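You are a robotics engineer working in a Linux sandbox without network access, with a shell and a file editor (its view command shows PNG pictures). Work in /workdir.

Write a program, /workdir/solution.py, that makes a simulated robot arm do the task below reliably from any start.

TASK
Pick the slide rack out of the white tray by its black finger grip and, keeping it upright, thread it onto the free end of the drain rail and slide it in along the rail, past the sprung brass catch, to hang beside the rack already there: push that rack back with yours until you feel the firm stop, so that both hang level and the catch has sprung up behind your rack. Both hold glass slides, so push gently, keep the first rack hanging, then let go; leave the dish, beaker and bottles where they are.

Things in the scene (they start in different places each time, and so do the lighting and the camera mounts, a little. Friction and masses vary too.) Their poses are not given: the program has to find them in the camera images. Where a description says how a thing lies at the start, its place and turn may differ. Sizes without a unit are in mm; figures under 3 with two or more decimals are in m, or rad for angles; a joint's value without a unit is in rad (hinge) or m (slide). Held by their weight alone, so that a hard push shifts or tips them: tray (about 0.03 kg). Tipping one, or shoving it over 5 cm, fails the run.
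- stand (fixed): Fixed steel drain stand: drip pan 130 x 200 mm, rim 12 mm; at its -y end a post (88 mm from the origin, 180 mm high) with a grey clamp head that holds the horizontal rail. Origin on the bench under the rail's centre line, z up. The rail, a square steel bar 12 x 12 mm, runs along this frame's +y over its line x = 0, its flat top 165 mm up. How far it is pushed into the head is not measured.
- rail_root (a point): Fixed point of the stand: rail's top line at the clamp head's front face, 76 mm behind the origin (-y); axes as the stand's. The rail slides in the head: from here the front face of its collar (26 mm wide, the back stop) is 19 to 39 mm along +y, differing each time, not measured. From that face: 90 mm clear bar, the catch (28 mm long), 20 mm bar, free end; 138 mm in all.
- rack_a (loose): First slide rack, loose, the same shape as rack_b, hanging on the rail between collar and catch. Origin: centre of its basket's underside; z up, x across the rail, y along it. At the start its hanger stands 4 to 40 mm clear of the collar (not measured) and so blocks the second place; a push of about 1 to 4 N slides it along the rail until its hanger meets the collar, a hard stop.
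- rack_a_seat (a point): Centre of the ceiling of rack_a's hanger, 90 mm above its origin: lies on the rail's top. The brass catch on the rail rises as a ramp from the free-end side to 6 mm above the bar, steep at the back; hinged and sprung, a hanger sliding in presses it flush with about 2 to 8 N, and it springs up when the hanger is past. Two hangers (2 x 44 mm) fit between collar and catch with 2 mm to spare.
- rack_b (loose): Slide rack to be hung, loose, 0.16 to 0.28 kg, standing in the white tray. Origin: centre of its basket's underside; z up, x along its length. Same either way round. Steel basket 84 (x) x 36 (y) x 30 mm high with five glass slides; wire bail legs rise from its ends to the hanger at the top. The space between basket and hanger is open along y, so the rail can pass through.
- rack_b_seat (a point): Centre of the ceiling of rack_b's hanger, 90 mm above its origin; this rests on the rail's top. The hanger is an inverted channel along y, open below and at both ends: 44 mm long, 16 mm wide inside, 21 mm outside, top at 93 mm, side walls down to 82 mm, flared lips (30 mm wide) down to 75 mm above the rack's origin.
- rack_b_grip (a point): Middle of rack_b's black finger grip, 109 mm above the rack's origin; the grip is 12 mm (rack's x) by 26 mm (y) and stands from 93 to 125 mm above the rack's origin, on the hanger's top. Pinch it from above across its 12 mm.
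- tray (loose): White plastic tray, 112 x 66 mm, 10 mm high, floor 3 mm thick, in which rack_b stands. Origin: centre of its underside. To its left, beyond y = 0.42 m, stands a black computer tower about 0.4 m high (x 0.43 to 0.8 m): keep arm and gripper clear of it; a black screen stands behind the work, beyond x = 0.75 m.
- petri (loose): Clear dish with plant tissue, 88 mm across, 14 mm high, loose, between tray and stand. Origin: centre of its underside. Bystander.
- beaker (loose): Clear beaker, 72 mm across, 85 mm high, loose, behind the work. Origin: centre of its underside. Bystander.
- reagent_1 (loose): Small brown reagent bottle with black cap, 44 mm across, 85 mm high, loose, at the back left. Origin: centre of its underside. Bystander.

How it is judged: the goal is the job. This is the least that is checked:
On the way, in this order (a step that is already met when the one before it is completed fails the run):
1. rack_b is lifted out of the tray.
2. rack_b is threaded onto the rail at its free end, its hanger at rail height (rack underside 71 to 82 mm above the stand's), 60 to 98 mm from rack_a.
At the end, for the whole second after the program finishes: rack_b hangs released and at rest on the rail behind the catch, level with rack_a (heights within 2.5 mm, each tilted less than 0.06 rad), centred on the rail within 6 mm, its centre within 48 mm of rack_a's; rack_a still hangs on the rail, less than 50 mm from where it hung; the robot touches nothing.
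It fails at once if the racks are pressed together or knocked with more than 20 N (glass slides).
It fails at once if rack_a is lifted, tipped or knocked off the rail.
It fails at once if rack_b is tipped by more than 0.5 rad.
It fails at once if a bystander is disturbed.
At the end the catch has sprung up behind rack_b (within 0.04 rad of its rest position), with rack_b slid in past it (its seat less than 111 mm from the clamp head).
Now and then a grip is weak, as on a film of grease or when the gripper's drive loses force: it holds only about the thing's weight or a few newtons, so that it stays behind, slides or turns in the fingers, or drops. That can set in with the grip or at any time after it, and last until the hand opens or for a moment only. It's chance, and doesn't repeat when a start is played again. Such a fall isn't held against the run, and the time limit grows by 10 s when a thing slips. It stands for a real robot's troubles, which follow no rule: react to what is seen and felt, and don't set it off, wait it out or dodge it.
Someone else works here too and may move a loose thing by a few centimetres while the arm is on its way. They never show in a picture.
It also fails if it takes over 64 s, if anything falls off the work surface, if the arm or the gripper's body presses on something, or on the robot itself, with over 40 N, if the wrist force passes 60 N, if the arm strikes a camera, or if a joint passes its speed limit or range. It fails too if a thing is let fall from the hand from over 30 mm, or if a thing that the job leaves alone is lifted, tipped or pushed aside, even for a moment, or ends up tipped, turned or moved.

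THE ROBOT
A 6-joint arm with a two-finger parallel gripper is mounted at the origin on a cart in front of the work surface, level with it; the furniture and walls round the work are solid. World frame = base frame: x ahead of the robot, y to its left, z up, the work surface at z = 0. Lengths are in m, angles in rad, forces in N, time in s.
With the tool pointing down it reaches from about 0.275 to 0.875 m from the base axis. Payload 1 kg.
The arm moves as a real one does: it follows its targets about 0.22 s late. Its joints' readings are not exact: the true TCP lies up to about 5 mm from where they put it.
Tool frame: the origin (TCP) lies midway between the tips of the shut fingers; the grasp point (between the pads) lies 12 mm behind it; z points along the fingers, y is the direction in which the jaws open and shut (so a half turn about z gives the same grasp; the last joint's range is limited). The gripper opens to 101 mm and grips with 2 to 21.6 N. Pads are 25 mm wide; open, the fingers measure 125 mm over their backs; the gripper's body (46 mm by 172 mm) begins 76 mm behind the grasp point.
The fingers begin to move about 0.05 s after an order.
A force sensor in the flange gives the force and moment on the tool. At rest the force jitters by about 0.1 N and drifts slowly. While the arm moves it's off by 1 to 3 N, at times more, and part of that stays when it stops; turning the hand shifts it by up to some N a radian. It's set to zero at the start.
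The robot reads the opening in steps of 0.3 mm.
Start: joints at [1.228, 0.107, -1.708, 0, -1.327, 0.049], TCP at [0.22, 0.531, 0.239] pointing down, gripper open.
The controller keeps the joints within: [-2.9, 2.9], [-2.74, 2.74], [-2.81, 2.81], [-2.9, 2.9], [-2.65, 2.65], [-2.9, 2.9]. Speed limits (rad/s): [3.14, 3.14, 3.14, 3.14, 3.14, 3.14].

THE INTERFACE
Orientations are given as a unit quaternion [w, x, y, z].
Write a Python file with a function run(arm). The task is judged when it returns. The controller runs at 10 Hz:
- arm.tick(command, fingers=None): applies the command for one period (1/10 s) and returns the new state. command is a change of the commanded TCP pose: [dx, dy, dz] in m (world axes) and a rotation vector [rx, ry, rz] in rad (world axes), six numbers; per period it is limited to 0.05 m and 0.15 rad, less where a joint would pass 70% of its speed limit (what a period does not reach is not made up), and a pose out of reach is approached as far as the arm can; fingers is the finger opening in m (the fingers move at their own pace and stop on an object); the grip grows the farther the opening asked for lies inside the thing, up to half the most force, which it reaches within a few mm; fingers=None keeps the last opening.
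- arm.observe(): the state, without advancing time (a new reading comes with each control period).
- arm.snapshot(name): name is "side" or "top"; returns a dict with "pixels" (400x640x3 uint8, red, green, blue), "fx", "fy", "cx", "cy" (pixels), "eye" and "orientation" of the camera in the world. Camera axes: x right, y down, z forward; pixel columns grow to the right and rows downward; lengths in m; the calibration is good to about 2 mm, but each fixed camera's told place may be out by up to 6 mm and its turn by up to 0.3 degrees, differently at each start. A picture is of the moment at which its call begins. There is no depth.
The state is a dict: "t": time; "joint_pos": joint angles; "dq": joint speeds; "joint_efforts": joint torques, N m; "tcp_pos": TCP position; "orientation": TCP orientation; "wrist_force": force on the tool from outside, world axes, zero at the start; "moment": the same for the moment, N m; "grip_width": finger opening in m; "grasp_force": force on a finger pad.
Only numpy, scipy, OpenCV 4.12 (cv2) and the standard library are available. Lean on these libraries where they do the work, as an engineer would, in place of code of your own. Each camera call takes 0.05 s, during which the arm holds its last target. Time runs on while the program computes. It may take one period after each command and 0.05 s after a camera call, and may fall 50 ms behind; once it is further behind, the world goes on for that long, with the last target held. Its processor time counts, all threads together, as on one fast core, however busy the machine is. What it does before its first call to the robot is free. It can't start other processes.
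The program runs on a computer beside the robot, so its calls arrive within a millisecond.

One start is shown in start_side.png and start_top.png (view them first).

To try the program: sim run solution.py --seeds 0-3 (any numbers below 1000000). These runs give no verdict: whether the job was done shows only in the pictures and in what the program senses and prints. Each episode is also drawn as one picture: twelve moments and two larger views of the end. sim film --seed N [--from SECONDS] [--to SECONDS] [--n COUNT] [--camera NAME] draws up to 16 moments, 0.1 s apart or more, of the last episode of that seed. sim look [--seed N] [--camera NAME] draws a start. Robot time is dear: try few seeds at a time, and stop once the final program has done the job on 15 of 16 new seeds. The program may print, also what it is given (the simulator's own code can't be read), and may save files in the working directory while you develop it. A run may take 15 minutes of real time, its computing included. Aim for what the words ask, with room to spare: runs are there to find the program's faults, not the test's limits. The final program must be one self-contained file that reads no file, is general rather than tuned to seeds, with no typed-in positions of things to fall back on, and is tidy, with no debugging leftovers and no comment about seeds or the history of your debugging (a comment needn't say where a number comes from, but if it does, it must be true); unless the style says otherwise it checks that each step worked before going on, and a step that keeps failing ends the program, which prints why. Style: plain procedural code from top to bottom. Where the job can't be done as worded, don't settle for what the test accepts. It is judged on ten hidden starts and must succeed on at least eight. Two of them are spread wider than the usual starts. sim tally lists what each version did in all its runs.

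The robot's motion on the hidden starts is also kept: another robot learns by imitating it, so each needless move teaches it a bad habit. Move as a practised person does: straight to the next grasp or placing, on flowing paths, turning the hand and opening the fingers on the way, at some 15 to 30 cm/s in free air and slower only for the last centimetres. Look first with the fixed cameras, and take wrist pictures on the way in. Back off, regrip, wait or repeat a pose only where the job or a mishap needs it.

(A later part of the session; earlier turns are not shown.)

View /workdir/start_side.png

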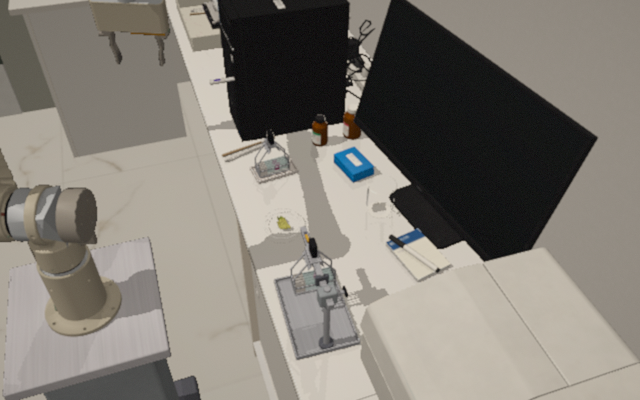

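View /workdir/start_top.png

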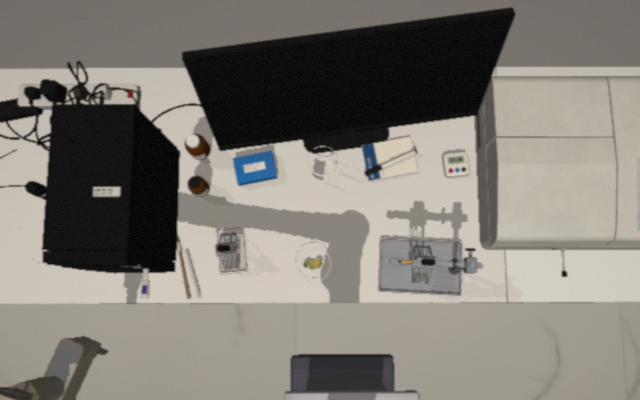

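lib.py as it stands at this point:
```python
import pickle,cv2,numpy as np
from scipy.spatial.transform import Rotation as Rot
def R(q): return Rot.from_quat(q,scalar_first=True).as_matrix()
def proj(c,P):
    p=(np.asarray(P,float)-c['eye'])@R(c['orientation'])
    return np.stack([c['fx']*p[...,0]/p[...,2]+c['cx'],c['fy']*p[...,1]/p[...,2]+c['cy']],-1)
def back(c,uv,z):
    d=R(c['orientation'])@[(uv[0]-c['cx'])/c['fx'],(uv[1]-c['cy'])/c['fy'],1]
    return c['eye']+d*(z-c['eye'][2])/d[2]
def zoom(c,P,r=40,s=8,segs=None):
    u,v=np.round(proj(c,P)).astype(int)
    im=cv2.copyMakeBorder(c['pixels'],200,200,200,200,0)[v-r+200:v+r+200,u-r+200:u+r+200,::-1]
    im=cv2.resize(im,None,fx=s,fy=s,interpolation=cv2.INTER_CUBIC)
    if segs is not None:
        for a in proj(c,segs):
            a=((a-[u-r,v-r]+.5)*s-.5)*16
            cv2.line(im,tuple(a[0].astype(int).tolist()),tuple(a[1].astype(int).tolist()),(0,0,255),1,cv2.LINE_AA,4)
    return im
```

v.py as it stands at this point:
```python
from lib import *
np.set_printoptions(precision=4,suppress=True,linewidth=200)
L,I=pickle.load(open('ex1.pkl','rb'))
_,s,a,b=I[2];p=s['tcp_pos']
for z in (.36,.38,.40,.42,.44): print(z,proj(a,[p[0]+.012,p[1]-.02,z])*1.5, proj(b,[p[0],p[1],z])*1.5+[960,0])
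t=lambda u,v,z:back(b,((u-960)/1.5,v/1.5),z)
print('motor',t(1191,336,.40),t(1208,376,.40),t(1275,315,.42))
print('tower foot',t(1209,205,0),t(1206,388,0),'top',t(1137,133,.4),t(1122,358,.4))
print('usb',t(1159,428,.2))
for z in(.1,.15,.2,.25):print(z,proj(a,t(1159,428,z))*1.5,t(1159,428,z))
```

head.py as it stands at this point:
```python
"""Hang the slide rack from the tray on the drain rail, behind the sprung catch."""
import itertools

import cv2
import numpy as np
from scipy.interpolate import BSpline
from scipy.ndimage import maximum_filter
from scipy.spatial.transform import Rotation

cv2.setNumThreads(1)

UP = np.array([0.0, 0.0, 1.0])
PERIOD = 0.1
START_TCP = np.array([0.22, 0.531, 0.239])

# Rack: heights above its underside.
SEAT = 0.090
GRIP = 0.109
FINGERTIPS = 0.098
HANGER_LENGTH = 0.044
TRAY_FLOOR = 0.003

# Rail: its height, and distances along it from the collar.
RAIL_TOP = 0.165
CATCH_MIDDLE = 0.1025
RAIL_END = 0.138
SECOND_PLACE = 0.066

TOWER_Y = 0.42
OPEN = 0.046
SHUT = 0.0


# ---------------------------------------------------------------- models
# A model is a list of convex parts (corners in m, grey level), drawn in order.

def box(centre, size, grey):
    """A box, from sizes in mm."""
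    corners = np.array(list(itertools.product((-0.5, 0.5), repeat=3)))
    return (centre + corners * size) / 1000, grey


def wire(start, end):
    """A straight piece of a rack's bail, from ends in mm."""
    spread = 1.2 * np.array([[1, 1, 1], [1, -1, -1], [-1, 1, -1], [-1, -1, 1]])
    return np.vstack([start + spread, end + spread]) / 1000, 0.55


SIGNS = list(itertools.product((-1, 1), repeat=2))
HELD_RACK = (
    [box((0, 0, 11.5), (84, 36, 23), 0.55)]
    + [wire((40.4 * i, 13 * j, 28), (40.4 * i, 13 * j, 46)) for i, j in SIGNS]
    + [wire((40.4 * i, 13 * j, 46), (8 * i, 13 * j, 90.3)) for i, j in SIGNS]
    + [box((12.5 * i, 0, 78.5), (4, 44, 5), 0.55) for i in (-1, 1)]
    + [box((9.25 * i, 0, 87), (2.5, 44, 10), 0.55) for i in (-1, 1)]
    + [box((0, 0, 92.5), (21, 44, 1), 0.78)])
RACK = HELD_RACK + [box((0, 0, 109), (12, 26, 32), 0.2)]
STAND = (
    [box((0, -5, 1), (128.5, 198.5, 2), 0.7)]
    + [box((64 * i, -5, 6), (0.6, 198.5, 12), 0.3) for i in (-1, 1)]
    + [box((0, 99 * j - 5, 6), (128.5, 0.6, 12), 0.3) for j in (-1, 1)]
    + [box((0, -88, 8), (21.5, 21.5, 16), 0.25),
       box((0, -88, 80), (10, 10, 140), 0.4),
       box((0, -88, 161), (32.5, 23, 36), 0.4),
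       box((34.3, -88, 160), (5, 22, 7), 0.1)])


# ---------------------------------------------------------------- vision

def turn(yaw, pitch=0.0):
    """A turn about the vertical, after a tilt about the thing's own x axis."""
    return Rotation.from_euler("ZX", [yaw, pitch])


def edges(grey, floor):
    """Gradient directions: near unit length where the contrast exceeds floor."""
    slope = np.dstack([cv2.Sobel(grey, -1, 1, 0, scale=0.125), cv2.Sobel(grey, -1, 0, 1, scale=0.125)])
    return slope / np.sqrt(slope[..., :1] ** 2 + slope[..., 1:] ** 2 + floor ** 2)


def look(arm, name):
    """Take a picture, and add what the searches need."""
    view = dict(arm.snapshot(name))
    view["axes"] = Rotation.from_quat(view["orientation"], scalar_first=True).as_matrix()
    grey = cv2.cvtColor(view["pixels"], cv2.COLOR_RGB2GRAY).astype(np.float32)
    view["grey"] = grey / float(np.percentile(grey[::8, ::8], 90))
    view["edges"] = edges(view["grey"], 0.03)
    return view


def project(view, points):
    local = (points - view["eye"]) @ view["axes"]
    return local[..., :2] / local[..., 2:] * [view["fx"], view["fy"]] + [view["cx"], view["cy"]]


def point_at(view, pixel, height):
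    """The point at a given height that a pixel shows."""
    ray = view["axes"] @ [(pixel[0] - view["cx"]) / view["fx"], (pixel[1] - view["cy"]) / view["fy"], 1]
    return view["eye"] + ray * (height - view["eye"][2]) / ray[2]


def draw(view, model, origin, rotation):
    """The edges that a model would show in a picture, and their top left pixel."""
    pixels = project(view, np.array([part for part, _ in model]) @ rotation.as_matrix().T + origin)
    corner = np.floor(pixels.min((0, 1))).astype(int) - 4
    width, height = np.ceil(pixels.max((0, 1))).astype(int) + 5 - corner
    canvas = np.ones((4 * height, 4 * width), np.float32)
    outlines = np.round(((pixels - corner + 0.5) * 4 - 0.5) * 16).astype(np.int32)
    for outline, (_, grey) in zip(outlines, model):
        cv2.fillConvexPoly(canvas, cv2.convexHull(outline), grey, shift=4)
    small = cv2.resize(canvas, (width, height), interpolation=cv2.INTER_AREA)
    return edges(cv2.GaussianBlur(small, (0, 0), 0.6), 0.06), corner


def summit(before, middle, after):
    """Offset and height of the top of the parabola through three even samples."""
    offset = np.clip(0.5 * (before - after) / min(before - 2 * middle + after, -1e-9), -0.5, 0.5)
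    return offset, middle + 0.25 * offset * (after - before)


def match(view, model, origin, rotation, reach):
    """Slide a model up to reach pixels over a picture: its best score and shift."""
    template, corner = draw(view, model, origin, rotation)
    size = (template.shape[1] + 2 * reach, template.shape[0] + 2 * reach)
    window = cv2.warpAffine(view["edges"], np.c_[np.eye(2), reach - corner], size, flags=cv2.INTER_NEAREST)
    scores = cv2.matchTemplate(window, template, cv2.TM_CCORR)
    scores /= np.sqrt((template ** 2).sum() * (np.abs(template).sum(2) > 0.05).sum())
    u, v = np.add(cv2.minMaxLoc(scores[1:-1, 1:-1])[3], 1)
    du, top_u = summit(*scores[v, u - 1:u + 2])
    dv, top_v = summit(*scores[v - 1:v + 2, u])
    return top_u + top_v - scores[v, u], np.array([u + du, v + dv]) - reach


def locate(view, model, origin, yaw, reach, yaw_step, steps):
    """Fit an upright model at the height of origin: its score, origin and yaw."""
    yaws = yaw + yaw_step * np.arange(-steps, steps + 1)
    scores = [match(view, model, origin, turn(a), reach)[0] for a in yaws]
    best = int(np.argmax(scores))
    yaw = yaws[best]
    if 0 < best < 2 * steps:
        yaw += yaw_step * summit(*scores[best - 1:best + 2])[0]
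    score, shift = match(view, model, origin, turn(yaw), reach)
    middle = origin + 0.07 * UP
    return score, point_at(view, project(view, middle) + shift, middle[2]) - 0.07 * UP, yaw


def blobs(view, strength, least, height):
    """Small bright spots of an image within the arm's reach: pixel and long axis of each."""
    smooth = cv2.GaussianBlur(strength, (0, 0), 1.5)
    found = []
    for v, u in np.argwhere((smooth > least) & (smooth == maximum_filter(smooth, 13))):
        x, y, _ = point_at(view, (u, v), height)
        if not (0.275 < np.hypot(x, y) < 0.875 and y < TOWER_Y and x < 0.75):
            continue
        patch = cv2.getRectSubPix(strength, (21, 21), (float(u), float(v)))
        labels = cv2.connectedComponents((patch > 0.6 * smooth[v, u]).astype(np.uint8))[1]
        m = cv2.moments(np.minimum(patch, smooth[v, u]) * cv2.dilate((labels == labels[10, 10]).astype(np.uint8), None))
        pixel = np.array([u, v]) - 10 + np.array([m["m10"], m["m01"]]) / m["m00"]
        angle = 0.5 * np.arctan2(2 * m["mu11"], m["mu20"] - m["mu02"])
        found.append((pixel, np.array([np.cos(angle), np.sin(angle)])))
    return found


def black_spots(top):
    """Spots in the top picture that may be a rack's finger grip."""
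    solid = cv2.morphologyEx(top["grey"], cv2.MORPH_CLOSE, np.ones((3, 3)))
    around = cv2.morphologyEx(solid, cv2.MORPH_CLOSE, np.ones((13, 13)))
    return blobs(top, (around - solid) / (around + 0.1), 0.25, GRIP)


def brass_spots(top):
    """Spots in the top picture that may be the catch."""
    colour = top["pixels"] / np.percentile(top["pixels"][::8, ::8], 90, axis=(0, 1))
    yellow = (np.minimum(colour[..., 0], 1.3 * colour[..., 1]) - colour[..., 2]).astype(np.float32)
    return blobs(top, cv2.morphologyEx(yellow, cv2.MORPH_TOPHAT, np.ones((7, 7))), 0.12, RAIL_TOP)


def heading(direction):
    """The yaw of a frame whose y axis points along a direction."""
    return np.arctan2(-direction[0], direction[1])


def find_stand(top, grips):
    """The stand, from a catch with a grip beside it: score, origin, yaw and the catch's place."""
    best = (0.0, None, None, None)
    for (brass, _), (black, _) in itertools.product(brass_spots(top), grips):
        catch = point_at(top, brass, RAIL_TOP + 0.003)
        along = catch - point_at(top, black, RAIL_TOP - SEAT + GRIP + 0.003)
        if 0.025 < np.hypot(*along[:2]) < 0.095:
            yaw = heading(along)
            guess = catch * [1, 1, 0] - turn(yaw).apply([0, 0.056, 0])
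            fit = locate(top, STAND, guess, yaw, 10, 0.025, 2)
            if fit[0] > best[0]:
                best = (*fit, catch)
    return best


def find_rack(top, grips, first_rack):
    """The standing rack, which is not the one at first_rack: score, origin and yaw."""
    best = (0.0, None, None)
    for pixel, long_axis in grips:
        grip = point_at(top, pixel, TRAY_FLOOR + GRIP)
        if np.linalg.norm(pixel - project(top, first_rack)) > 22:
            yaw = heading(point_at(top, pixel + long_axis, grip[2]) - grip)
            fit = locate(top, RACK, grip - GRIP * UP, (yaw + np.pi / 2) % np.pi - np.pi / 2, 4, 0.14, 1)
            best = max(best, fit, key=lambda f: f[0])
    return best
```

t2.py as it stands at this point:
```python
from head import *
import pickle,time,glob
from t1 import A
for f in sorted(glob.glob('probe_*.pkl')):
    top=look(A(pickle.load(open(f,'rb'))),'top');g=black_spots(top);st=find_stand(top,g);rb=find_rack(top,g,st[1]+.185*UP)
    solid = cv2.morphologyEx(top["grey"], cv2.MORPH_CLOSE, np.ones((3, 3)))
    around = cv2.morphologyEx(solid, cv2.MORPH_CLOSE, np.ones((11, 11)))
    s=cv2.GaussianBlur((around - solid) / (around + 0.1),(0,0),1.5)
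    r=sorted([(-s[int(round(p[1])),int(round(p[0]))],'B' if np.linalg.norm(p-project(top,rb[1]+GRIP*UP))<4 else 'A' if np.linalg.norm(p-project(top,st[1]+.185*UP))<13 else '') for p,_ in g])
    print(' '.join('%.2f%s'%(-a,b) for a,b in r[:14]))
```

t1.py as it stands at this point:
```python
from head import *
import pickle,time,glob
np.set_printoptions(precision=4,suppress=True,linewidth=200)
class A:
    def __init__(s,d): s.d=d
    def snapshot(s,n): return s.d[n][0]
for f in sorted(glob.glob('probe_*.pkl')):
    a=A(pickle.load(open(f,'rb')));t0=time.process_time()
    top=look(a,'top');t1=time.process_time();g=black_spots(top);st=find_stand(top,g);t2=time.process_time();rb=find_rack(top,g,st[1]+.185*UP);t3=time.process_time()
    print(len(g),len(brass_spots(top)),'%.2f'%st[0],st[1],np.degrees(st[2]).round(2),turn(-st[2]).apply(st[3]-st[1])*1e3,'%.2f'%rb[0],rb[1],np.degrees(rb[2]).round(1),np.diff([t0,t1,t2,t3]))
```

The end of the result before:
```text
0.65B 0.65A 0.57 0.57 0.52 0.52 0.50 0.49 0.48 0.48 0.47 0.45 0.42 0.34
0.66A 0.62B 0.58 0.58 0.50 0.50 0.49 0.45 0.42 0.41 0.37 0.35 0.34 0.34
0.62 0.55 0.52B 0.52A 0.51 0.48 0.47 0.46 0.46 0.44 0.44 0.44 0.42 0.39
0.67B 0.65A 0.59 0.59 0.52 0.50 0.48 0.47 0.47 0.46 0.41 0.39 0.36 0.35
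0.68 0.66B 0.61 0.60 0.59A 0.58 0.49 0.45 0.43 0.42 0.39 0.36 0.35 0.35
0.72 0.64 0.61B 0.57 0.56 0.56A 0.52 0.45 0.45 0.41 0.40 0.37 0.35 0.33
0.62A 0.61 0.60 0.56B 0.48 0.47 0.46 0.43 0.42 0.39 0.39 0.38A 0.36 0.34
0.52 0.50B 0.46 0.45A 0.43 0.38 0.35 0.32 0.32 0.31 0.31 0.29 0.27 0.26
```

```bash
cd /workdir; python3 - <<'E'
s=open('head.py').read()
s=s.replace('''    """Small bright spots of an image within the arm's reach: pixel and long axis of each."""
    smooth = cv2.GaussianBlur(strength, (0, 0), 1.5)
    found = []
    for v, u in np.argwhere((smooth > least) & (smooth == maximum_filter(smooth, 13))):
''','''    """Bright spots of an image within the arm's reach, brightest first: pixel and long axis."""
    smooth = cv2.GaussianBlur(strength, (0, 0), 1.5)
    peaks = np.argwhere((smooth > least) & (smooth == cv2.dilate(smooth, np.ones((13, 13)))))
    found = []
    for v, u in sorted(peaks, key=lambda peak: -smooth[tuple(peak)]):
''').replace('    return found\n','    return found[:16]\n').replace('from scipy.ndimage import maximum_filter\n','')
s=s.replace('np.ones((13, 13)))\n    return blobs','np.ones((11, 11)))\n    return blobs')
i=s.index('def find_stand')
s=s[:i]+'''def find_stand(top, grips):
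    """The stand, from a catch with a grip beside it: origin, yaw and the catch's place, or None."""
    for (brass, _), (black, _) in itertools.product(brass_spots(top), grips):
        catch = point_at(top, brass, RAIL_TOP + 0.003)
        along = catch - point_at(top, black, RAIL_TOP - SEAT + GRIP + 0.003)
        if 0.025 < np.hypot(*along[:2]) < 0.095:
            yaw = heading(along)
            guess = catch * [1, 1, 0] - turn(yaw).apply([0, 0.056, 0])
            score, origin, yaw = locate(top, STAND, guess, yaw, 10, 0.025, 2)
            if score > 0.45:
                return (*locate(top, STAND, origin, yaw, 3, 0.012, 1)[1:], catch)
    return None


def find_rack(top, grips, first_rack):
    """The standing rack, which is not the one at first_rack: origin and yaw, or None."""
    for pixel, long_axis in grips:
        if np.linalg.norm(pixel - project(top, first_rack)) > 22:
            grip = point_at(top, pixel, TRAY_FLOOR + GRIP)
            yaw = (heading(point_at(top, pixel + long_axis, grip[2]) - grip) + np.pi / 2) % np.pi - np.pi / 2
            score, origin, yaw = locate(top, RACK, grip - GRIP * UP, yaw, 4, 0.12, 2)
            if score > 0.45:
                return locate(top, RACK, origin, yaw, 3, 0.05, 1)[1:]
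    return None
'''
open('head.py','w').write(s)
E
cat > t1.py <<'E'
from head import *
import pickle,time,glob
np.set_printoptions(precision=4,suppress=True,linewidth=200)
class A:
    def __init__(s,d): s.d=d
    def snapshot(s,n): return s.d[n][0]
for f in sorted(glob.glob('probe_*.pkl')):
    a=A(pickle.load(open(f,'rb')));t0=time.process_time()
    top=look(a,'top');t1=time.process_time();g=black_spots(top);st=find_stand(top,g);t2=time.process_time();rb=find_rack(top,g,st[0]+.185*UP);t3=time.process_time()
    print(st[0],np.degrees(st[1]).round(2),turn(-st[1]).apply(st[2]-st[0])*1e3,rb[0],np.degrees(rb[1]).round(1),np.diff([t0,t1,t2,t3]))
E
python3 t1.py
cat > logwrap.py <<'E'

import pickle as _pk
class _Log:
    def __init__(s,a): s.a=a;s.L=[];s.I=[];s.cmd=START_TCP.copy()
    def observe(s): return s.a.observe()
    def tick(s,c,fingers=None):
        fingers=_tamper(s,fingers)
        r=s.a.tick(c,fingers);s.cmd=s.cmd+np.array(c[:3]);s.L.append((r,s.cmd));return r
    def snapshot(s,n):
        o=s.a.observe();r=s.a.snapshot(n);s.I.append((n,o,r));return r
def _tamper(s,f): return f
_run=run
def run(arm):
    a=_Log(arm)
    try: _run(a)
    finally:
        a.snapshot('side');a.snapshot('top')
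        k='%05d'%(abs(a.I[0][2]['eye'].sum())*1e7%1e5);print('LOG',k,'t=%.1f'%arm.observe()['t'])
        _pk.dump((a.L,a.I),open('logs/%s.pkl'%k,'wb'))
E
mkdir -p logs
cat > ex2.py <<'E'

def down(yaw): return turn(yaw+np.pi/2)*Rotation.from_euler('x',np.pi)
def run(arm):
    c=dict(p=START_TCP.copy(),R=down(np.radians(-22.48)))
    def step(p,R,f=None):
        s=arm.tick(np.r_[p-c['p'],(R*c['R'].inv()).as_rotvec()],f);c['p']=np.array(p);c['R']=R;return s
    def move(p,y,n,via=None,f=None,w=0):
        p0=c['p'];R0=c['R'];p=np.array(p);v=(p0+p)/2 if via is None else np.array(via);rv=(down(y)*R0.inv()).as_rotvec()
        for k in range(1,n+1):
            u=k/n;u=u*u*(3-2*u)
            step((1-u)**2*p0+2*u*(1-u)*v+u*u*p,Rotation.from_rotvec(rv*u)*R0,f)
        for k in range(w): step(c['p'],c['R'],f)
    top=look(arm,'top');side=look(arm,'side');g=black_spots(top);so,sy,catch=find_stand(top,g);b,by=find_rack(top,g,so+.185*UP)
    _,sos,sys_=locate(side,STAND,so,sy,12,.012,1);_,bs,bys=locate(side,RACK,b,by,12,.05,1)
    collar=turn(-sy).apply(catch-so)[1]-CATCH_MIDDLE
    sy=(sy+sys_)/2;by=(by+bys)/2
    bb=b+(bs-b)*[.5,.3,0]
    print(b,bs,so,sos,collar)
    move(bb+.15*UP,by,22,[.27,.27,.24],OPEN,4);look(arm,'side');look(arm,'top')
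    move(bb+FINGERTIPS*UP,by,7,None,None,3);look(arm,'side');look(arm,'top')
    move(c['p'],by,1,None,SHUT,5);look(arm,'side')
    z0=arm.observe()['tcp_pos'][2]
    move(c['p']+.09*UP,by,8,None,None,2);look(arm,'side')
    ax=turn(sy).apply([0,1,0]);lat=turn(sy).apply([1,0,0])
    rail=lambda d,h: sos+ax*(collar+d)+(RAIL_TOP+h)*UP
    off=bb-bs+(FINGERTIPS-SEAT)*UP
    move(rail(.185,.018)+off,sy,14,None,None,3)
    v=look(arm,'side');p=arm.observe()['tcp_pos']
    sc,o,_=locate(v,HELD_RACK,p-off-SEAT*UP,sy,8,0,0);print('held',sc,(o-(p-off-SEAT*UP))*1e3)
    off=p-(o+SEAT*UP)
    move(rail(.142,.006)+off,sy,10,rail(.145,.018)+off,None,2);look(arm,'side')
    f0=arm.observe()['wrist_force']
    for i in range(20):
        s=step(c['p']-.0008*UP,c['R'])
        if s['wrist_force'][2]-f0[2]>3: break
    move(c['p'],sy,1,None,None,4);look(arm,'side')
    print('touch',(arm.observe()['tcp_pos']-off)[2]-RAIL_TOP, (c['p']-off)[2]-RAIL_TOP)
    move(np.r_[c['p'][:2],arm.observe()['tcp_pos'][2]+.0015],sy,2,None,None,2)
    f0=arm.observe()['wrist_force']
    for i in range(70):
        d=(c['p']-off-rail(0,0))@ax
        s=step(c['p']-ax*(.003 if d>.073 else .0008),c['R'])
        if i%3==0: look(arm,'side')
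        if (s['wrist_force']-f0)@ax>10 or d<.057: break
    move(c['p'],sy,1,None,None,4);look(arm,'side')
    print('stop',(arm.observe()['tcp_pos']-off-rail(0,0))@ax, 'FRAME',sy,*(rail(0,0)+off))
    move(c['p']+ax*.001,sy,1,None,None,2)
    move(c['p'],sy,1,None,OPEN,3);look(arm,'side')
    move(c['p']+.06*UP,sy,6,None,OPEN,2)
E
cat head.py ex2.py logwrap.py > dev.py; sim run dev.py --seeds 0-2
```

```text
[ 0.4678 -0.1098  0.    ] -14.1 [  0.5755  62.3236 168.    ] [0.5794 0.1353 0.003 ] -12.9 [0.012  0.147  0.0442]
[ 0.4936 -0.078   0.    ] 5.15 [  0.6883  58.6537 168.    ] [0.4969 0.2564 0.003 ] 9.1 [0.0073 0.0961 0.0495]
[ 0.5307 -0.1082  0.    ] 2.43 [  0.5585  52.9893 168.    ] [0.4535 0.2796 0.003 ] 2.6 [0.004  0.0954 0.1546]
[ 0.504  -0.0011  0.    ] 12.73 [  0.6145  50.9884 168.    ] [0.5359 0.2573 0.003 ] 7.0 [0.0037 0.0958 0.0292]
[ 0.4817 -0.0427  0.    ] -12.32 [  0.8363  51.2078 168.    ] [0.4967 0.3208 0.003 ] 11.7 [0.0039 0.0789 0.0428]
[ 0.4809 -0.1027  0.    ] -6.36 [  0.3336  50.8609 168.    ] [0.5537 0.3168 0.003 ] 13.5 [0.0044 0.0915 0.1074]
[ 0.5539 -0.0783  0.    ] -7.77 [ -0.2323  60.4525 168.    ] [0.4316 0.084  0.003 ] 1.2 [0.0051 0.1579 0.162 ]
[ 0.5341 -0.0843  0.    ] -3.49 [  0.2817  56.7178 168.    ] [0.4576 0.2637 0.003 ] 10.5 [0.0049 0.1039 0.1144]
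seed 0: ran (19.48 s, 0.23 s of it while the program computed)
  peaks (forces smoothed over 0.04 s; joint_speed as a share of its limit): {'wrist_N': 29.77, 'joint_speed': 0.35}
  printed:
    [0.57953007 0.13532429 0.003     ] [0.57039874 0.13617307 0.003     ] [ 4.67816136e-01 -1.09784899e-01  5.55111512e-17] [ 4.61024234e-01 -1.10054785e-01  5.55111512e-17] -0.04014478792222581
    held 0.20900786 [ 1.47903458e+01  1.78916976e+01 -8.32667268e-14]
    touch -0.009200471943142524 -0.009999999999999842
    stop 0.07067687558821809 FRAME -0.2452548661536575 0.4410522552944177 -0.1674841072022548 0.17300000000000015
    LOG 25195 t=18.2
seed 1: ran (20.42 s, 0.23 s of it while the program computed)
  peaks (forces smoothed over 0.04 s; joint_speed as a share of its limit): {'wrist_N': 13.46, 'joint_speed': 0.3}
  printed:
    [0.53590463 0.25731203 0.003     ] [0.54229624 0.24398406 0.003     ] [ 5.03968112e-01 -1.07349062e-03  5.55111512e-17] [ 5.09514069e-01 -1.64348962e-02  1.66533454e-16] -0.05161867755251938
    held 0.18367825 [ 2.37860244e+01  1.82884540e+01 -2.77555756e-14]
    touch -0.010446257607661241 -0.009999999999999731
    stop 0.0567515897673389 FRAME 0.22849381516602493 0.49422442800737615 -0.07567081185763848 0.1730000000000002
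    LOG 71214 t=19.1
seed 2: ran (18.52 s, 0.22 s of it while the program computed)
  peaks (forces smoothed over 0.04 s; joint_speed as a share of its limit): {'wrist_N': 11.18, 'joint_speed': 0.3}
  printed:
    [0.4968989  0.25646189 0.003     ] [0.49561838 0.26380818 0.003     ] [ 4.93594827e-01 -7.80399159e-02  5.55111512e-17] [ 4.93132684e-01 -7.22309176e-02  5.55111512e-17] -0.04386423180561672
    held 0.55273867 [5.38698836 0.21317137 0.        ]
    touch -1.5346116860021075e-05 -0.0011999999999998956
    stop 0.06761943138529998 FRAME 0.08750622161010833 0.4922194537631204 -0.12128288865244856 0.17300000000000007
    LOG 47377 t=17.2
seed 0 drawn, picture: /workdir/pics/film_12_0.png
seed 1 drawn, picture: /workdir/pics/film_12_1.png
seed 2 drawn, picture: /workdir/pics/film_12_2.png
3 run
```

```bash
cd /workdir; cat > v.py <<'E'
from lib import *
rows=[]
for k in ('25195','71214','47377'):
    L,I=pickle.load(open(f'logs/{k}.pkl','rb'))
    S=[(o,c) for n,o,c in I if n=='side']
    rows.append(np.hstack([zoom(c,o['tcp_pos']-[0,0,.02],40,3) for o,c in [S[i] for i in (1,2,3,4,5,6,-3,-1)]]))
    rows.append(np.hstack([zoom(c,o['tcp_pos']+[0,0,.1],60,2) for n,o,c in I if n=='top'][1:]+[np.zeros((240,1200,3),np.uint8)]))
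cv2.imwrite('c1.png',np.vstack(rows))
np.set_printoptions(precision=1,suppress=True,linewidth=200)
r=Rot.from_euler('z',0.0875).as_matrix();o=np.array([0.4922194537631204,-0.12128288865244856,0.173])
for s,p in L[28:]: print('%.2f'%s['t'],(p-o)@r*1e3,(s['tcp_pos']-p)@r*1e3,s['wrist_force']@r,s['moment']@r*100,'%.1f %.1f'%(s['grip_width']*1e3,s['grasp_force']),np.degrees(np.arcsin(R(s['orientation'])[:2,2])))
E
python3 v.py
```

View /workdir/c1.png

```text
3.32 [ 37.2 378.1 -40.5] [ 1.2  1.3 16.7] [ 0.4 -0.2  1.1] [ 0.7  0.2 -0.4] 45.8 0.0 [0.2 0.1]
3.42 [ 37.2 378.1 -51.5] [ 0.7  1.1 20.2] [0.6 0.2 0.1] [0.2 1.  0.4] 45.8 0.0 [0.1 0.1]
3.52 [ 37.2 378.1 -61.7] [-0.1  0.6 20.2] [1.  0.4 0.5] [ 0.6  1.7 -0.7] 45.8 0.0 [0. 0.]
3.62 [ 37.2 378.1 -69.1] [-0.4  0.5 17.5] [-0.1 -0.4  0.3] [0.2 0.3 0.3] 45.8 0.0 [-0. -0.]
3.72 [ 37.2 378.1 -72. ] [-0.7  0.3 11.1] [-0.5 -0.2 -0.4] [ 0.1  1.1 -0.3] 45.8 0.0 [-0.1 -0. ]
3.82 [ 37.2 378.1 -72. ] [-0.9  0.2  4.6] [-0.4  0.9  0.5] [-1.  -0.3  0.6] 45.8 0.0 [-0.1 -0.1]
3.92 [ 37.2 378.1 -72. ] [-0.6  0.3  1.7] [-0.   0.5  0.4] [0.2 0.1 0. ] 45.8 0.0 [-0.1 -0. ]
4.02 [ 37.2 378.1 -72. ] [-0.1  0.6  0.8] [ 0.1  0.2 -0.3] [0.5 0.5 0.1] 45.8 0.0 [0. 0.]
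4.22 [ 37.2 378.1 -72. ] [-0.1  0.5  0.1] [0.5 0.3 0.5] [ 0.1  0.1 -0.4] 42.8 0.0 [0. 0.]
4.32 [ 37.2 378.1 -72. ] [-0.2  0.5 -0.1] [0.4 0.4 0.8] [0.2 0.7 0.1] 30.7 0.0 [0. 0.]
4.42 [ 37.2 378.1 -72. ] [-1.1  0.3 -0.4] [0.1 0.  1.2] [-4.7 15.6  0.9] 16.5 0.2 [-0.1 -0. ]
4.52 [ 37.2 378.1 -72. ] [-0.6  0.4 -0.5] [0.9 0.6 1.1] [ 2.  19.2  0.9] 11.8 10.8 [-0. -0.]
4.62 [ 37.2 378.1 -72. ] [-0.6  0.4 -0.5] [1.  0.7 1.4] [ 0.4 20.2  1.5] 11.8 10.8 [-0. -0.]
4.72 [ 37.2 378.1 -72. ] [-0.6  0.4 -0.5] [1.1 0.3 1.3] [-2.1 19.3  0.7] 11.8 10.8 [-0. -0.]
4.87 [ 37.2 378.1 -68.1] [-0.6  0.4 -4.4] [1.  0.5 1.1] [-0.1 21.7  0.8] 11.8 10.8 [-0. -0.]
4.97 [ 37.2 378.1 -57.9] [ -0.9   0.3 -14.5] [ 1.5  0.6 -1. ] [ 6.9 -2.2 -0.4] 11.8 10.8 [-0. -0.]
5.07 [ 37.2 378.1 -43.5] [ -4.2  -1.3 -26.8] [-0.6 -0.3 -4.1] [-4.2  9.1  0.2] 11.8 10.8 [-0.5 -0.3]
5.17 [ 37.2 378.1 -27. ] [ -2.9  -0.6 -32.8] [-0.1  0.2 -4.2] [1.3 1.5 0.8] 11.8 10.8 [-0.4 -0.2]
5.27 [ 37.2 378.1 -10.5] [ -0.4   0.4 -33. ] [ 0.8  0.3 -2.7] [ 1.8 -0.9  0.5] 11.8 10.8 [-0. -0.]
5.37 [ 37.2 378.1   3.9] [ -0.    0.6 -31.6] [-0.2  1.6 -3.2] [0.5 2.1 1.8] 11.8 10.8 [0. 0.]
5.47 [ 37.2 378.1  14.1] [  0.1   0.7 -26.6] [-0.1 -0.4 -2.8] [ 0.8  3.1 -0.8] 11.8 10.8 [0.1 0. ]
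5.57 [ 37.2 378.1  18. ] [  0.5   0.8 -16.9] [-0.1  1.1 -1.9] [-0.1  1.7  1.3] 11.8 10.8 [0.1 0.1]
5.67 [ 37.2 378.1  18. ] [ 0.5  0.9 -7.8] [ 0.5  0.  -2.6] [0.5 1.5 0.6] 11.8 10.8 [0.2 0.1]
5.77 [ 37.2 378.1  18. ] [-0.1  0.6 -3.8] [ 0.2 -0.5 -1.7] [ 0.4  0.8 -0.6] 11.8 10.8 [0.1 0. ]
5.92 [ 36.8 375.3  18. ] [-0.4  3.1 -2.3] [-0.3  0.6 -2.3] [-0.1  1.5  0.9] 11.8 10.8 [-0.1 -0. ]
6.02 [ 35.5 367.4  18. ] [ 0.9 10.2 -1.5] [-0.2  1.1 -2.9] [2.7 3.7 1.3] 11.8 10.8 [-0.1 -0. ]
6.12 [ 33.5 355.3  18. ] [ 3.3 18.7  0. ] [ 0.1  1.2 -2.3] [ 5.5 -1.   1.2] 11.8 10.8 [0.1 0.1]
6.22 [ 30.9 339.8  18. ] [ 4.3 26.3  0.2] [ 0.9  0.7 -2.3] [5.6 0.5 0.4] 11.8 10.8 [0.1 0.1]
6.32 [ 27.9 321.8  18. ] [ 5.  32.2 -0.3] [ 0.5  0.8 -2.6] [3.1 2.6 1. ] 11.8 10.8 [-0.  0.]
6.42 [ 24.7 302.   18. ] [ 6.  37.  -0.1] [ 0.   1.4 -2.9] [2.9 1.2 1.2] 11.8 10.8 [0. 0.]
6.52 [ 21.3 281.4  18. ] [ 6.7 40.1  0.1] [ 0.1  0.2 -2.6] [2.2 1.3 0.1] 11.8 10.8 [0. 0.]
6.62 [ 17.9 260.9  18. ] [ 7.  41.6  0.1] [-0.3 -0.3 -3.5] [0.9 3.  0.9] 11.8 10.8 [0. 0.]
6.72 [ 14.7 241.1  18. ] [ 7.1 41.4  0.3] [ 1.5  1.5 -4.2] [-0.1  2.7  1.7] 11.8 10.8 [0.1 0. ]
6.82 [ 11.7 223.1  18. ] [ 6.8 39.4  0.5] [ 1.6  1.2 -1.7] [-1.2  0.6  1.9] 11.8 10.8 [ 0.1 -0. ]
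6.92 [  9.1 207.6  18. ] [ 6.2 35.7  0.5] [ 0.2  0.1 -1.6] [-1.4  2.1  0.6] 11.8 10.8 [ 0.1 -0. ]
7.02 [  7.1 195.5  18. ] [ 5.3 30.2  0.6] [ 0.5 -0.  -2.5] [-2.5  2.4  0.3] 11.8 10.8 [ 0.1 -0. ]
7.12 [  5.8 187.6  18. ] [ 3.9 23.   0.6] [ 1.   0.6 -2. ] [-4.3  2.5  1.7] 11.8 10.8 [ 0.1 -0. ]
7.22 [  5.4 184.7  18. ] [ 2.4 14.2  0.4] [ 0.1  0.4 -2.6] [-4.4  1.9  0.9] 11.8 10.8 [ 0.1 -0. ]
7.32 [  5.4 184.7  18. ] [ 0.9  6.8 -0. ] [-1.  -0.1 -2.8] [-4.1  2.4  0.9] 11.8 10.8 [ 0.1 -0. ]
7.42 [  5.4 184.7  18. ] [ 0.2  3.3 -0.3] [ 0.7  0.6 -2.7] [-2.4  2.5  1.3] 11.8 10.8 [ 0. -0.]
7.52 [  5.4 184.7  18. ] [-0.1  1.9 -0.4] [ 0.1  0.7 -3. ] [-0.5  1.9  1.7] 11.8 10.8 [0. 0.]
7.67 [  5.1 182.5  18. ] [ 0.   3.3 -0.5] [-0.   0.8 -2.7] [1.3 1.8 0.5] 11.8 10.8 [0. 0.]
7.77 [  4.3 176.9  17.9] [ 0.6  7.9 -0.4] [-0.3  1.  -2.9] [2.7 1.1 0.8] 11.8 10.8 [0. 0.]
7.87 [  3.3 169.3  17.4] [ 1.3 12.5  0. ] [-0.3  0.7 -2.6] [3.8 1.9 0.3] 11.8 10.8 [0. 0.]
7.97 [  2.3 161.3  16.5] [ 1.5 15.1  0.8] [ 0.4  0.2 -2.2] [2.9 1.3 0.7] 11.8 10.8 [-0.  0.]
8.07 [  1.3 154.2  15. ] [ 1.5 15.4  1.8] [-0.2  1.7 -1.4] [0.1 0.7 1.8] 11.8 10.8 [-0.  0.]
8.17 [  0.7 148.7  13. ] [ 1.4 13.7  2.8] [ 0.3 -0.4 -2.7] [0.1 2.5 0.1] 11.8 10.8 [-0.  0.]
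8.27 [  0.3 145.   10.6] [ 1.  10.8  3.7] [-0.7  0.3 -2.8] [-0.6  1.5 -0.6] 11.8 10.8 [ 0. -0.]
8.37 [  0.1 143.    8.4] [0.4 7.5 4.1] [-0.2  0.5 -2.3] [-2.   2.   1.6] 11.8 10.8 [ 0. -0.]
8.47 [  0.  142.2   6.7] [0.1 4.7 4.1] [ 1.2 -0.2 -2.5] [-1.1  3.2  0.2] 11.8 10.8 [0. 0.]
8.57 [ -0. 142.   6.] [-0.1  2.7  2.7] [-0.  -0.1 -2.9] [-0.6  1.  -0.1] 11.8 10.8 [0. 0.]
8.67 [ -0. 142.   6.] [-0.4  1.5  0.9] [ 0.3  0.  -2.3] [-0.3  2.   0.1] 11.8 10.8 [-0.  0.]
8.77 [ -0. 142.   6.] [-0.4  1.   0.1] [-0.1 -0.1 -3. ] [0.5 2.2 0.5] 11.8 10.8 [0. 0.]
8.92 [ -0.  142.    5.2] [-0.3  0.7  0.6] [ 0.5 -0.3 -2.6] [1.1 2.4 0.3] 11.8 10.8 [0. 0.]
9.02 [ -0.  142.    4.4] [-0.2  0.7  1. ] [ 0.3 -0.1 -2.3] [ 0.7  1.6 -0.1] 11.8 10.8 [0. 0.]
9.12 [ -0.  142.    3.6] [-0.3  0.6  1.1] [ 0.4  0.5 -1.9] [-0.2  1.9  0.6] 11.8 10.8 [0. 0.]
9.22 [ -0.  142.    2.8] [-0.4  0.6  1.1] [ 0.2 -0.2 -2.8] [ 0.8  1.4 -1.1] 11.8 10.8 [0. 0.]
9.32 [ -0. 142.   2.] [-0.4  0.5  1.1] [-0.2 -0.2 -2.6] [ 1.2  0.6 -0.4] 11.8 10.8 [-0.  0.]
9.42 [ -0.  142.    1.2] [-0.4  0.5  1.2] [-0.3 -0.  -2.4] [0.9 0.8 0.1] 11.8 10.8 [-0.  0.]
9.52 [ -0.  142.    0.4] [-0.4  0.5  1.2] [-0.4 -0.3 -2. ] [ 1.1  0.5 -0.8] 11.8 10.8 [-0.  0.]
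9.62 [ -0.  142.   -0.4] [-0.4  0.5  1.2] [-0.4  0.1 -2. ] [ 1.2  0.2 -0.4] 11.8 10.8 [-0.  0.]
9.72 [ -0.  142.   -1.2] [-0.4  0.5  1.2] [0.3 0.4 1. ] [4.1 0.5 0.1] 11.8 10.8 [-0.  0.]
9.82 [ -0.  142.   -1.2] [-0.   0.4  1.2] [-0.9  0.5 -1.1] [ 1.3  7.2 -0.6] 11.8 10.8 [ 0. -0.]
9.92 [ -0.  142.   -1.2] [0.2 0.4 1.2] [-0.8  0.  -0.1] [ 0.8 12.4 -0.6] 11.8 10.8 [ 0.1 -0. ]
10.02 [ -0.  142.   -1.2] [0.3 0.4 1.2] [-0.9  0.2  0.5] [ 0.8 16.4 -0.8] 11.8 10.8 [ 0.1 -0. ]
10.12 [ -0.  142.   -1.2] [0.3 0.4 1.2] [-0.9  0.3  1.4] [ 2.  21.1 -0.8] 11.8 10.8 [ 0.1 -0. ]
10.22 [ -0.  142.   -1.2] [0.3 0.4 1.2] [-1.3  0.5  2.4] [ 2.8 25.2 -1.6] 11.8 10.8 [ 0.1 -0. ]
10.37 [ -0.  142.    0.1] [ 0.3  0.4 -0.2] [-1.5  0.6  3.6] [ 3.9 30.2 -1.3] 11.8 10.8 [ 0.1 -0. ]
10.47 [ -0.  142.    1.5] [ 0.3  0.4 -1.5] [-1.5  0.3  3.5] [ 3.  29.3 -1.7] 11.8 10.8 [ 0.1 -0. ]
10.57 [ -0.  142.    1.5] [ 0.3  0.4 -1.5] [-0.8  0.3  2.9] [ 0.8 16.9 -1.1] 11.8 10.8 [ 0.1 -0. ]
10.67 [ -0.  142.    1.5] [ 0.3  0.4 -1.5] [-0.1  0.3  2.4] [ 0.3  3.5 -0.5] 11.8 10.8 [ 0.1 -0. ]
10.77 [ -0.  139.    1.5] [ 0.3  3.4 -1.5] [0.5 0.1 1.9] [ 1.1 -9.9  0.1] 11.8 10.8 [0.1 0. ]
10.92 [ -0.  136.    1.5] [-0.7  5.1 -1.5] [0.5 0.4 1.9] [11.9 -3.6  0.1] 11.8 10.8 [-0.1  0. ]
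11.02 [ -0.  133.    1.5] [-1.1  6.4 -1.5] [0.1 0.7 2. ] [16.8 -0.6 -0.3] 11.8 10.8 [-0.1  0.1]
11.12 [ -0.  130.    1.5] [-1.2  7.3 -1.4] [-0.   2.7  2.1] [32.7  1.   1.1] 11.8 10.8 [-0.1  0.1]
11.27 [ -0.  127.    1.5] [-0.6  6.1 -0.5] [0.2 2.6 2.4] [33.1  1.5  1.9] 11.8 10.8 [-0.   0.1]
11.37 [ -0.  124.    1.5] [-0.4  7.1  0. ] [-0.4  2.9  2.6] [43.3  3.3  0.9] 11.8 10.8 [0.  0.1]
11.47 [ -0.  121.    1.5] [-0.1  6.6  0.1] [0.1 2.  2. ] [30.2 -1.8  0.7] 11.8 10.8 [0.1 0. ]
11.62 [ -0.  118.    1.5] [-0.8  5.  -0.8] [0.3 2.3 0.9] [15.9  0.3  2.2] 11.8 10.8 [-0.  -0.1]
11.72 [ -0.  115.    1.5] [-0.9  5.6 -1. ] [0.8 1.5 1.4] [15.9  0.9  0.3] 11.8 10.8 [-0.1 -0.1]
11.82 [ -0.  112.    1.5] [-1.   5.9 -1.1] [0.8 1.2 1.6] [12.7  0.4  1.2] 11.8 10.8 [-0.1 -0.1]
11.97 [ -0.  109.    1.5] [-1.   4.9 -1.2] [0.4 1.2 1.1] [6.1 0.9 1.1] 11.8 10.8 [-0.1 -0.1]
12.07 [ -0.  106.    1.5] [-0.8  6.  -0.9] [0.8 1.  0.2] [10.7  1.6  0.9] 11.8 10.8 [-0.1 -0. ]
12.17 [ -0.  103.    1.5] [-0.6  6.3 -0.7] [ 0.4  1.8 -0.3] [8.8 2.3 0.5] 11.8 10.8 [-0. -0.]
12.32 [ -0.  100.    1.5] [-0.5  5.4 -0.6] [0.3 0.7 0.5] [ 8.9  1.4 -0.1] 11.8 10.8 [-0. -0.]
12.42 [-0.  97.   1.5] [-0.5  6.3 -0.6] [0.3 0.9 0.5] [11.8  1.8 -0.5] 11.8 10.8 [-0.  0.]
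12.52 [-0.  94.   1.5] [-0.4  6.5 -0.6] [ 0.8  0.5 -0.1] [12.4  2.1 -0.1] 11.8 10.8 [-0.  0.]
12.67 [-0.  91.   1.5] [-0.4  5.5 -0.5] [-0.3  0.5  0.7] [12.6  0.7  0.3] 11.8 10.8 [-0.  0.]
12.77 [-0.  88.   1.5] [-0.4  6.3 -0.5] [0.2 1.2 0.7] [16.7  1.8  0.8] 11.8 10.8 [-0.  0.]
12.87 [-0.  85.   1.5] [-0.4  7.2 -0.5] [-0.4  2.5  1.2] [32.   0.8  0.4] 11.8 10.8 [-0.   0.1]
13.02 [-0.  82.   1.5] [-0.4  5.9 -0.6] [0.1 1.8 0.3] [26.6  1.7  1.5] 11.8 10.8 [-0.   0.1]
13.12 [-0.  79.   1.5] [-0.4  6.6 -0.6] [0.1 1.7 0.5] [30.1  1.   0.8] 11.8 10.8 [-0.  0.]
13.22 [-0.  76.   1.5] [-0.4  6.7 -0.6] [-0.3  1.6  0.2] [29.1  0.8  1.4] 11.8 10.8 [-0.  0.]
13.37 [-0.  73.   1.5] [-0.4  5.5 -0.6] [0.1 1.4 0.4] [28.2  1.1  0.2] 11.8 10.8 [-0. -0.]
13.47 [-0.  70.   1.5] [-0.4  6.4 -0.6] [-0.4  1.8  0.4] [33.2  0.5  0.9] 11.8 10.8 [-0.  0.]
13.57 [-0.  69.2  1.5] [-0.4  4.4 -0.6] [-0.4  2.1  0.1] [30.   2.1  0.6] 11.8 10.8 [-0.  0.]
13.72 [-0.  68.4  1.5] [-0.5  1.9 -0.8] [ 0.7  0.4 -2. ] [11.5 -0.3  1.3] 11.8 10.8 [-0.  -0.1]
13.82 [-0.  67.6  1.5] [-0.9  2.1 -1.5] [ 1.1  1.1 -2.2] [16.6 -1.5  0.3] 11.8 10.8 [-0.1 -0. ]
13.92 [-0.  66.8  1.5] [-1.1  2.1 -1.5] [ 1.2  1.2 -2. ] [19.2  1.8  0.3] 11.8 10.8 [-0.1 -0. ]
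14.07 [-0.  66.   1.5] [-1.1  2.9 -1.5] [ 0.9  2.5 -2.3] [43.5  2.7  1.1] 11.8 10.8 [-0.1  0.1]
14.17 [-0.  65.2  1.5] [-1.1  3.6 -1.5] [ 1.   3.4 -2.3] [64.   4.1  0.9] 11.8 10.8 [-0.1  0.2]
14.27 [-0.  64.4  1.5] [-1.1  4.4 -1.4] [ 0.6  5.  -2.5] [87.8  5.   1.5] 11.8 10.8 [-0.1  0.3]
14.42 [-0.  63.6  1.5] [-1.1  5.1 -1.3] [ 1.   7.  -2.3] [129.3   5.4   1.5] 11.8 10.8 [-0.2  0.4]
14.52 [-0.  62.8  1.5] [-1.1  5.9 -1.3] [ 0.6  7.7 -2.3] [145.8   6.8   1.8] 11.8 10.8 [-0.2  0.4]
14.62 [-0.  62.   1.5] [-1.1  6.7 -1.3] [ 0.5  8.8 -1.5] [159.3   7.9   2.2] 11.8 10.8 [-0.2  0.5]
14.77 [-0.  61.2  1.5] [-1.1  7.4 -1.2] [ 0.5  9.6 -1.6] [180.1  11.1   1.5] 11.8 10.8 [-0.2  0.6]
14.87 [-0.  60.4  1.5] [-1.1  8.2 -1.2] [ 0.4 10.1 -1.3] [193.3  11.1   1.5] 11.8 10.8 [-0.2  0.7]
14.97 [-0.  59.6  1.5] [-1.1  9.  -1.2] [ 0.2 11.  -1.1] [207.5  12.1   2.1] 11.8 10.8 [-0.2  0.8]
15.12 [-0.  59.6  1.5] [-1.1  8.7 -1. ] [-0.9 11.8 -0.3] [218.1  16.4   1.4] 11.8 10.8 [-0.2  0.8]
15.22 [-0.  59.6  1.5] [-1.   8.  -0.6] [-1.1 11.   0.1] [212.2  19.7   0.8] 11.8 10.8 [-0.2  0.8]
15.32 [-0.  59.6  1.5] [-1.   8.  -0.7] [-1.  11.4  0.2] [215.9  19.1   1. ] 11.8 10.8 [-0.2  0.8]
15.42 [-0.  59.6  1.5] [-1.   8.  -0.6] [-0.9 11.4  0.1] [217.1  18.8   0.7] 11.8 10.8 [-0.2  0.8]
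15.52 [-0.  59.6  1.5] [-1.   8.  -0.7] [-1.  11.3  0.5] [217.8  19.4  -0.1] 11.8 10.8 [-0.2  0.8]
15.67 [-0.  60.6  1.5] [-1.   7.  -0.6] [-0.6 11.7  0.4] [218.   18.9   0.6] 11.8 10.8 [-0.2  0.8]
15.77 [-0.  60.6  1.5] [-1.   7.  -0.6] [-0.8 11.9  0.5] [217.2  18.9   0.9] 11.8 10.8 [-0.2  0.8]
15.87 [-0.  60.6  1.5] [-1.   7.  -0.7] [-1.1 12.   0.3] [214.3  18.4   1.3] 11.8 10.8 [-0.2  0.8]
15.97 [-0.  60.6  1.5] [ 0.5 -1.8  0.3] [ 2.1 -0.8 -0.7] [  0.  -11.2  -4.1] 15.2 0.0 [ 0.2 -0.3]
16.07 [-0.  60.6  1.5] [ 1.2 -0.4  1.8] [-0.1  3.1  0.1] [20.3  4.7  1.2] 27.3 0.0 [ 0.2 -0.1]
16.17 [-0.  60.6  1.5] [ 0.2 -2.6  0.4] [ 0.1 -1.1 -0.9] [-8.6  2.7  0. ] 41.1 0.0 [ 0.1 -0.2]
16.27 [-0.  60.6  1.5] [ 1.  -1.4  1.3] [ 1.  -0.6 -0.6] [-0.6  0.6 -1.4] 45.5 0.0 [ 0.2 -0.1]
16.42 [-0.  60.6  5.9] [-0.2 -0.5 -4.4] [ 0.4  0.2 -0.6] [0.8 2.4 0. ] 45.8 0.0 [ 0.  -0.1]
16.52 [-0.  60.6 17. ] [ -1.   -0.1 -14.8] [ 0.6 -0.3 -0.8] [ 0.8  1.2 -0.2] 45.8 0.0 [-0.1 -0. ]
16.62 [-0.  60.6 31.5] [ -2.2   0.4 -24.9] [-0.5  0.8 -1.9] [-0.4  3.8  0.9] 45.8 0.0 [-0.3  0. ]
16.72 [-0.  60.6 45.9] [ -1.1   0.4 -28.2] [-0.2 -0.4 -1.1] [ 1.   2.1 -0.1] 45.8 0.0 [-0.1 -0. ]
16.82 [-0.  60.6 57. ] [ -0.1   0.3 -25.8] [-0.9 -0.3 -0.1] [ 0.7  1.5 -0.1] 45.8 0.0 [ 0. -0.]
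16.92 [-0.  60.6 61.5] [  0.3   0.3 -17.5] [ 0.4 -0.7  1.2] [ 0.3  0.7 -0.7] 45.8 0.0 [ 0.1 -0. ]
17.02 [-0.  60.6 61.5] [ 0.5  0.3 -8. ] [ 1.   0.5 -0.7] [-0.1  3.3  0.4] 45.8 0.0 [ 0.2 -0. ]
17.12 [-0.  60.6 61.5] [ 0.1  0.4 -3.6] [ 0.4  1.1 -0.3] [0.1 2.  0.8] 45.8 0.0 [ 0.1 -0. ]
```

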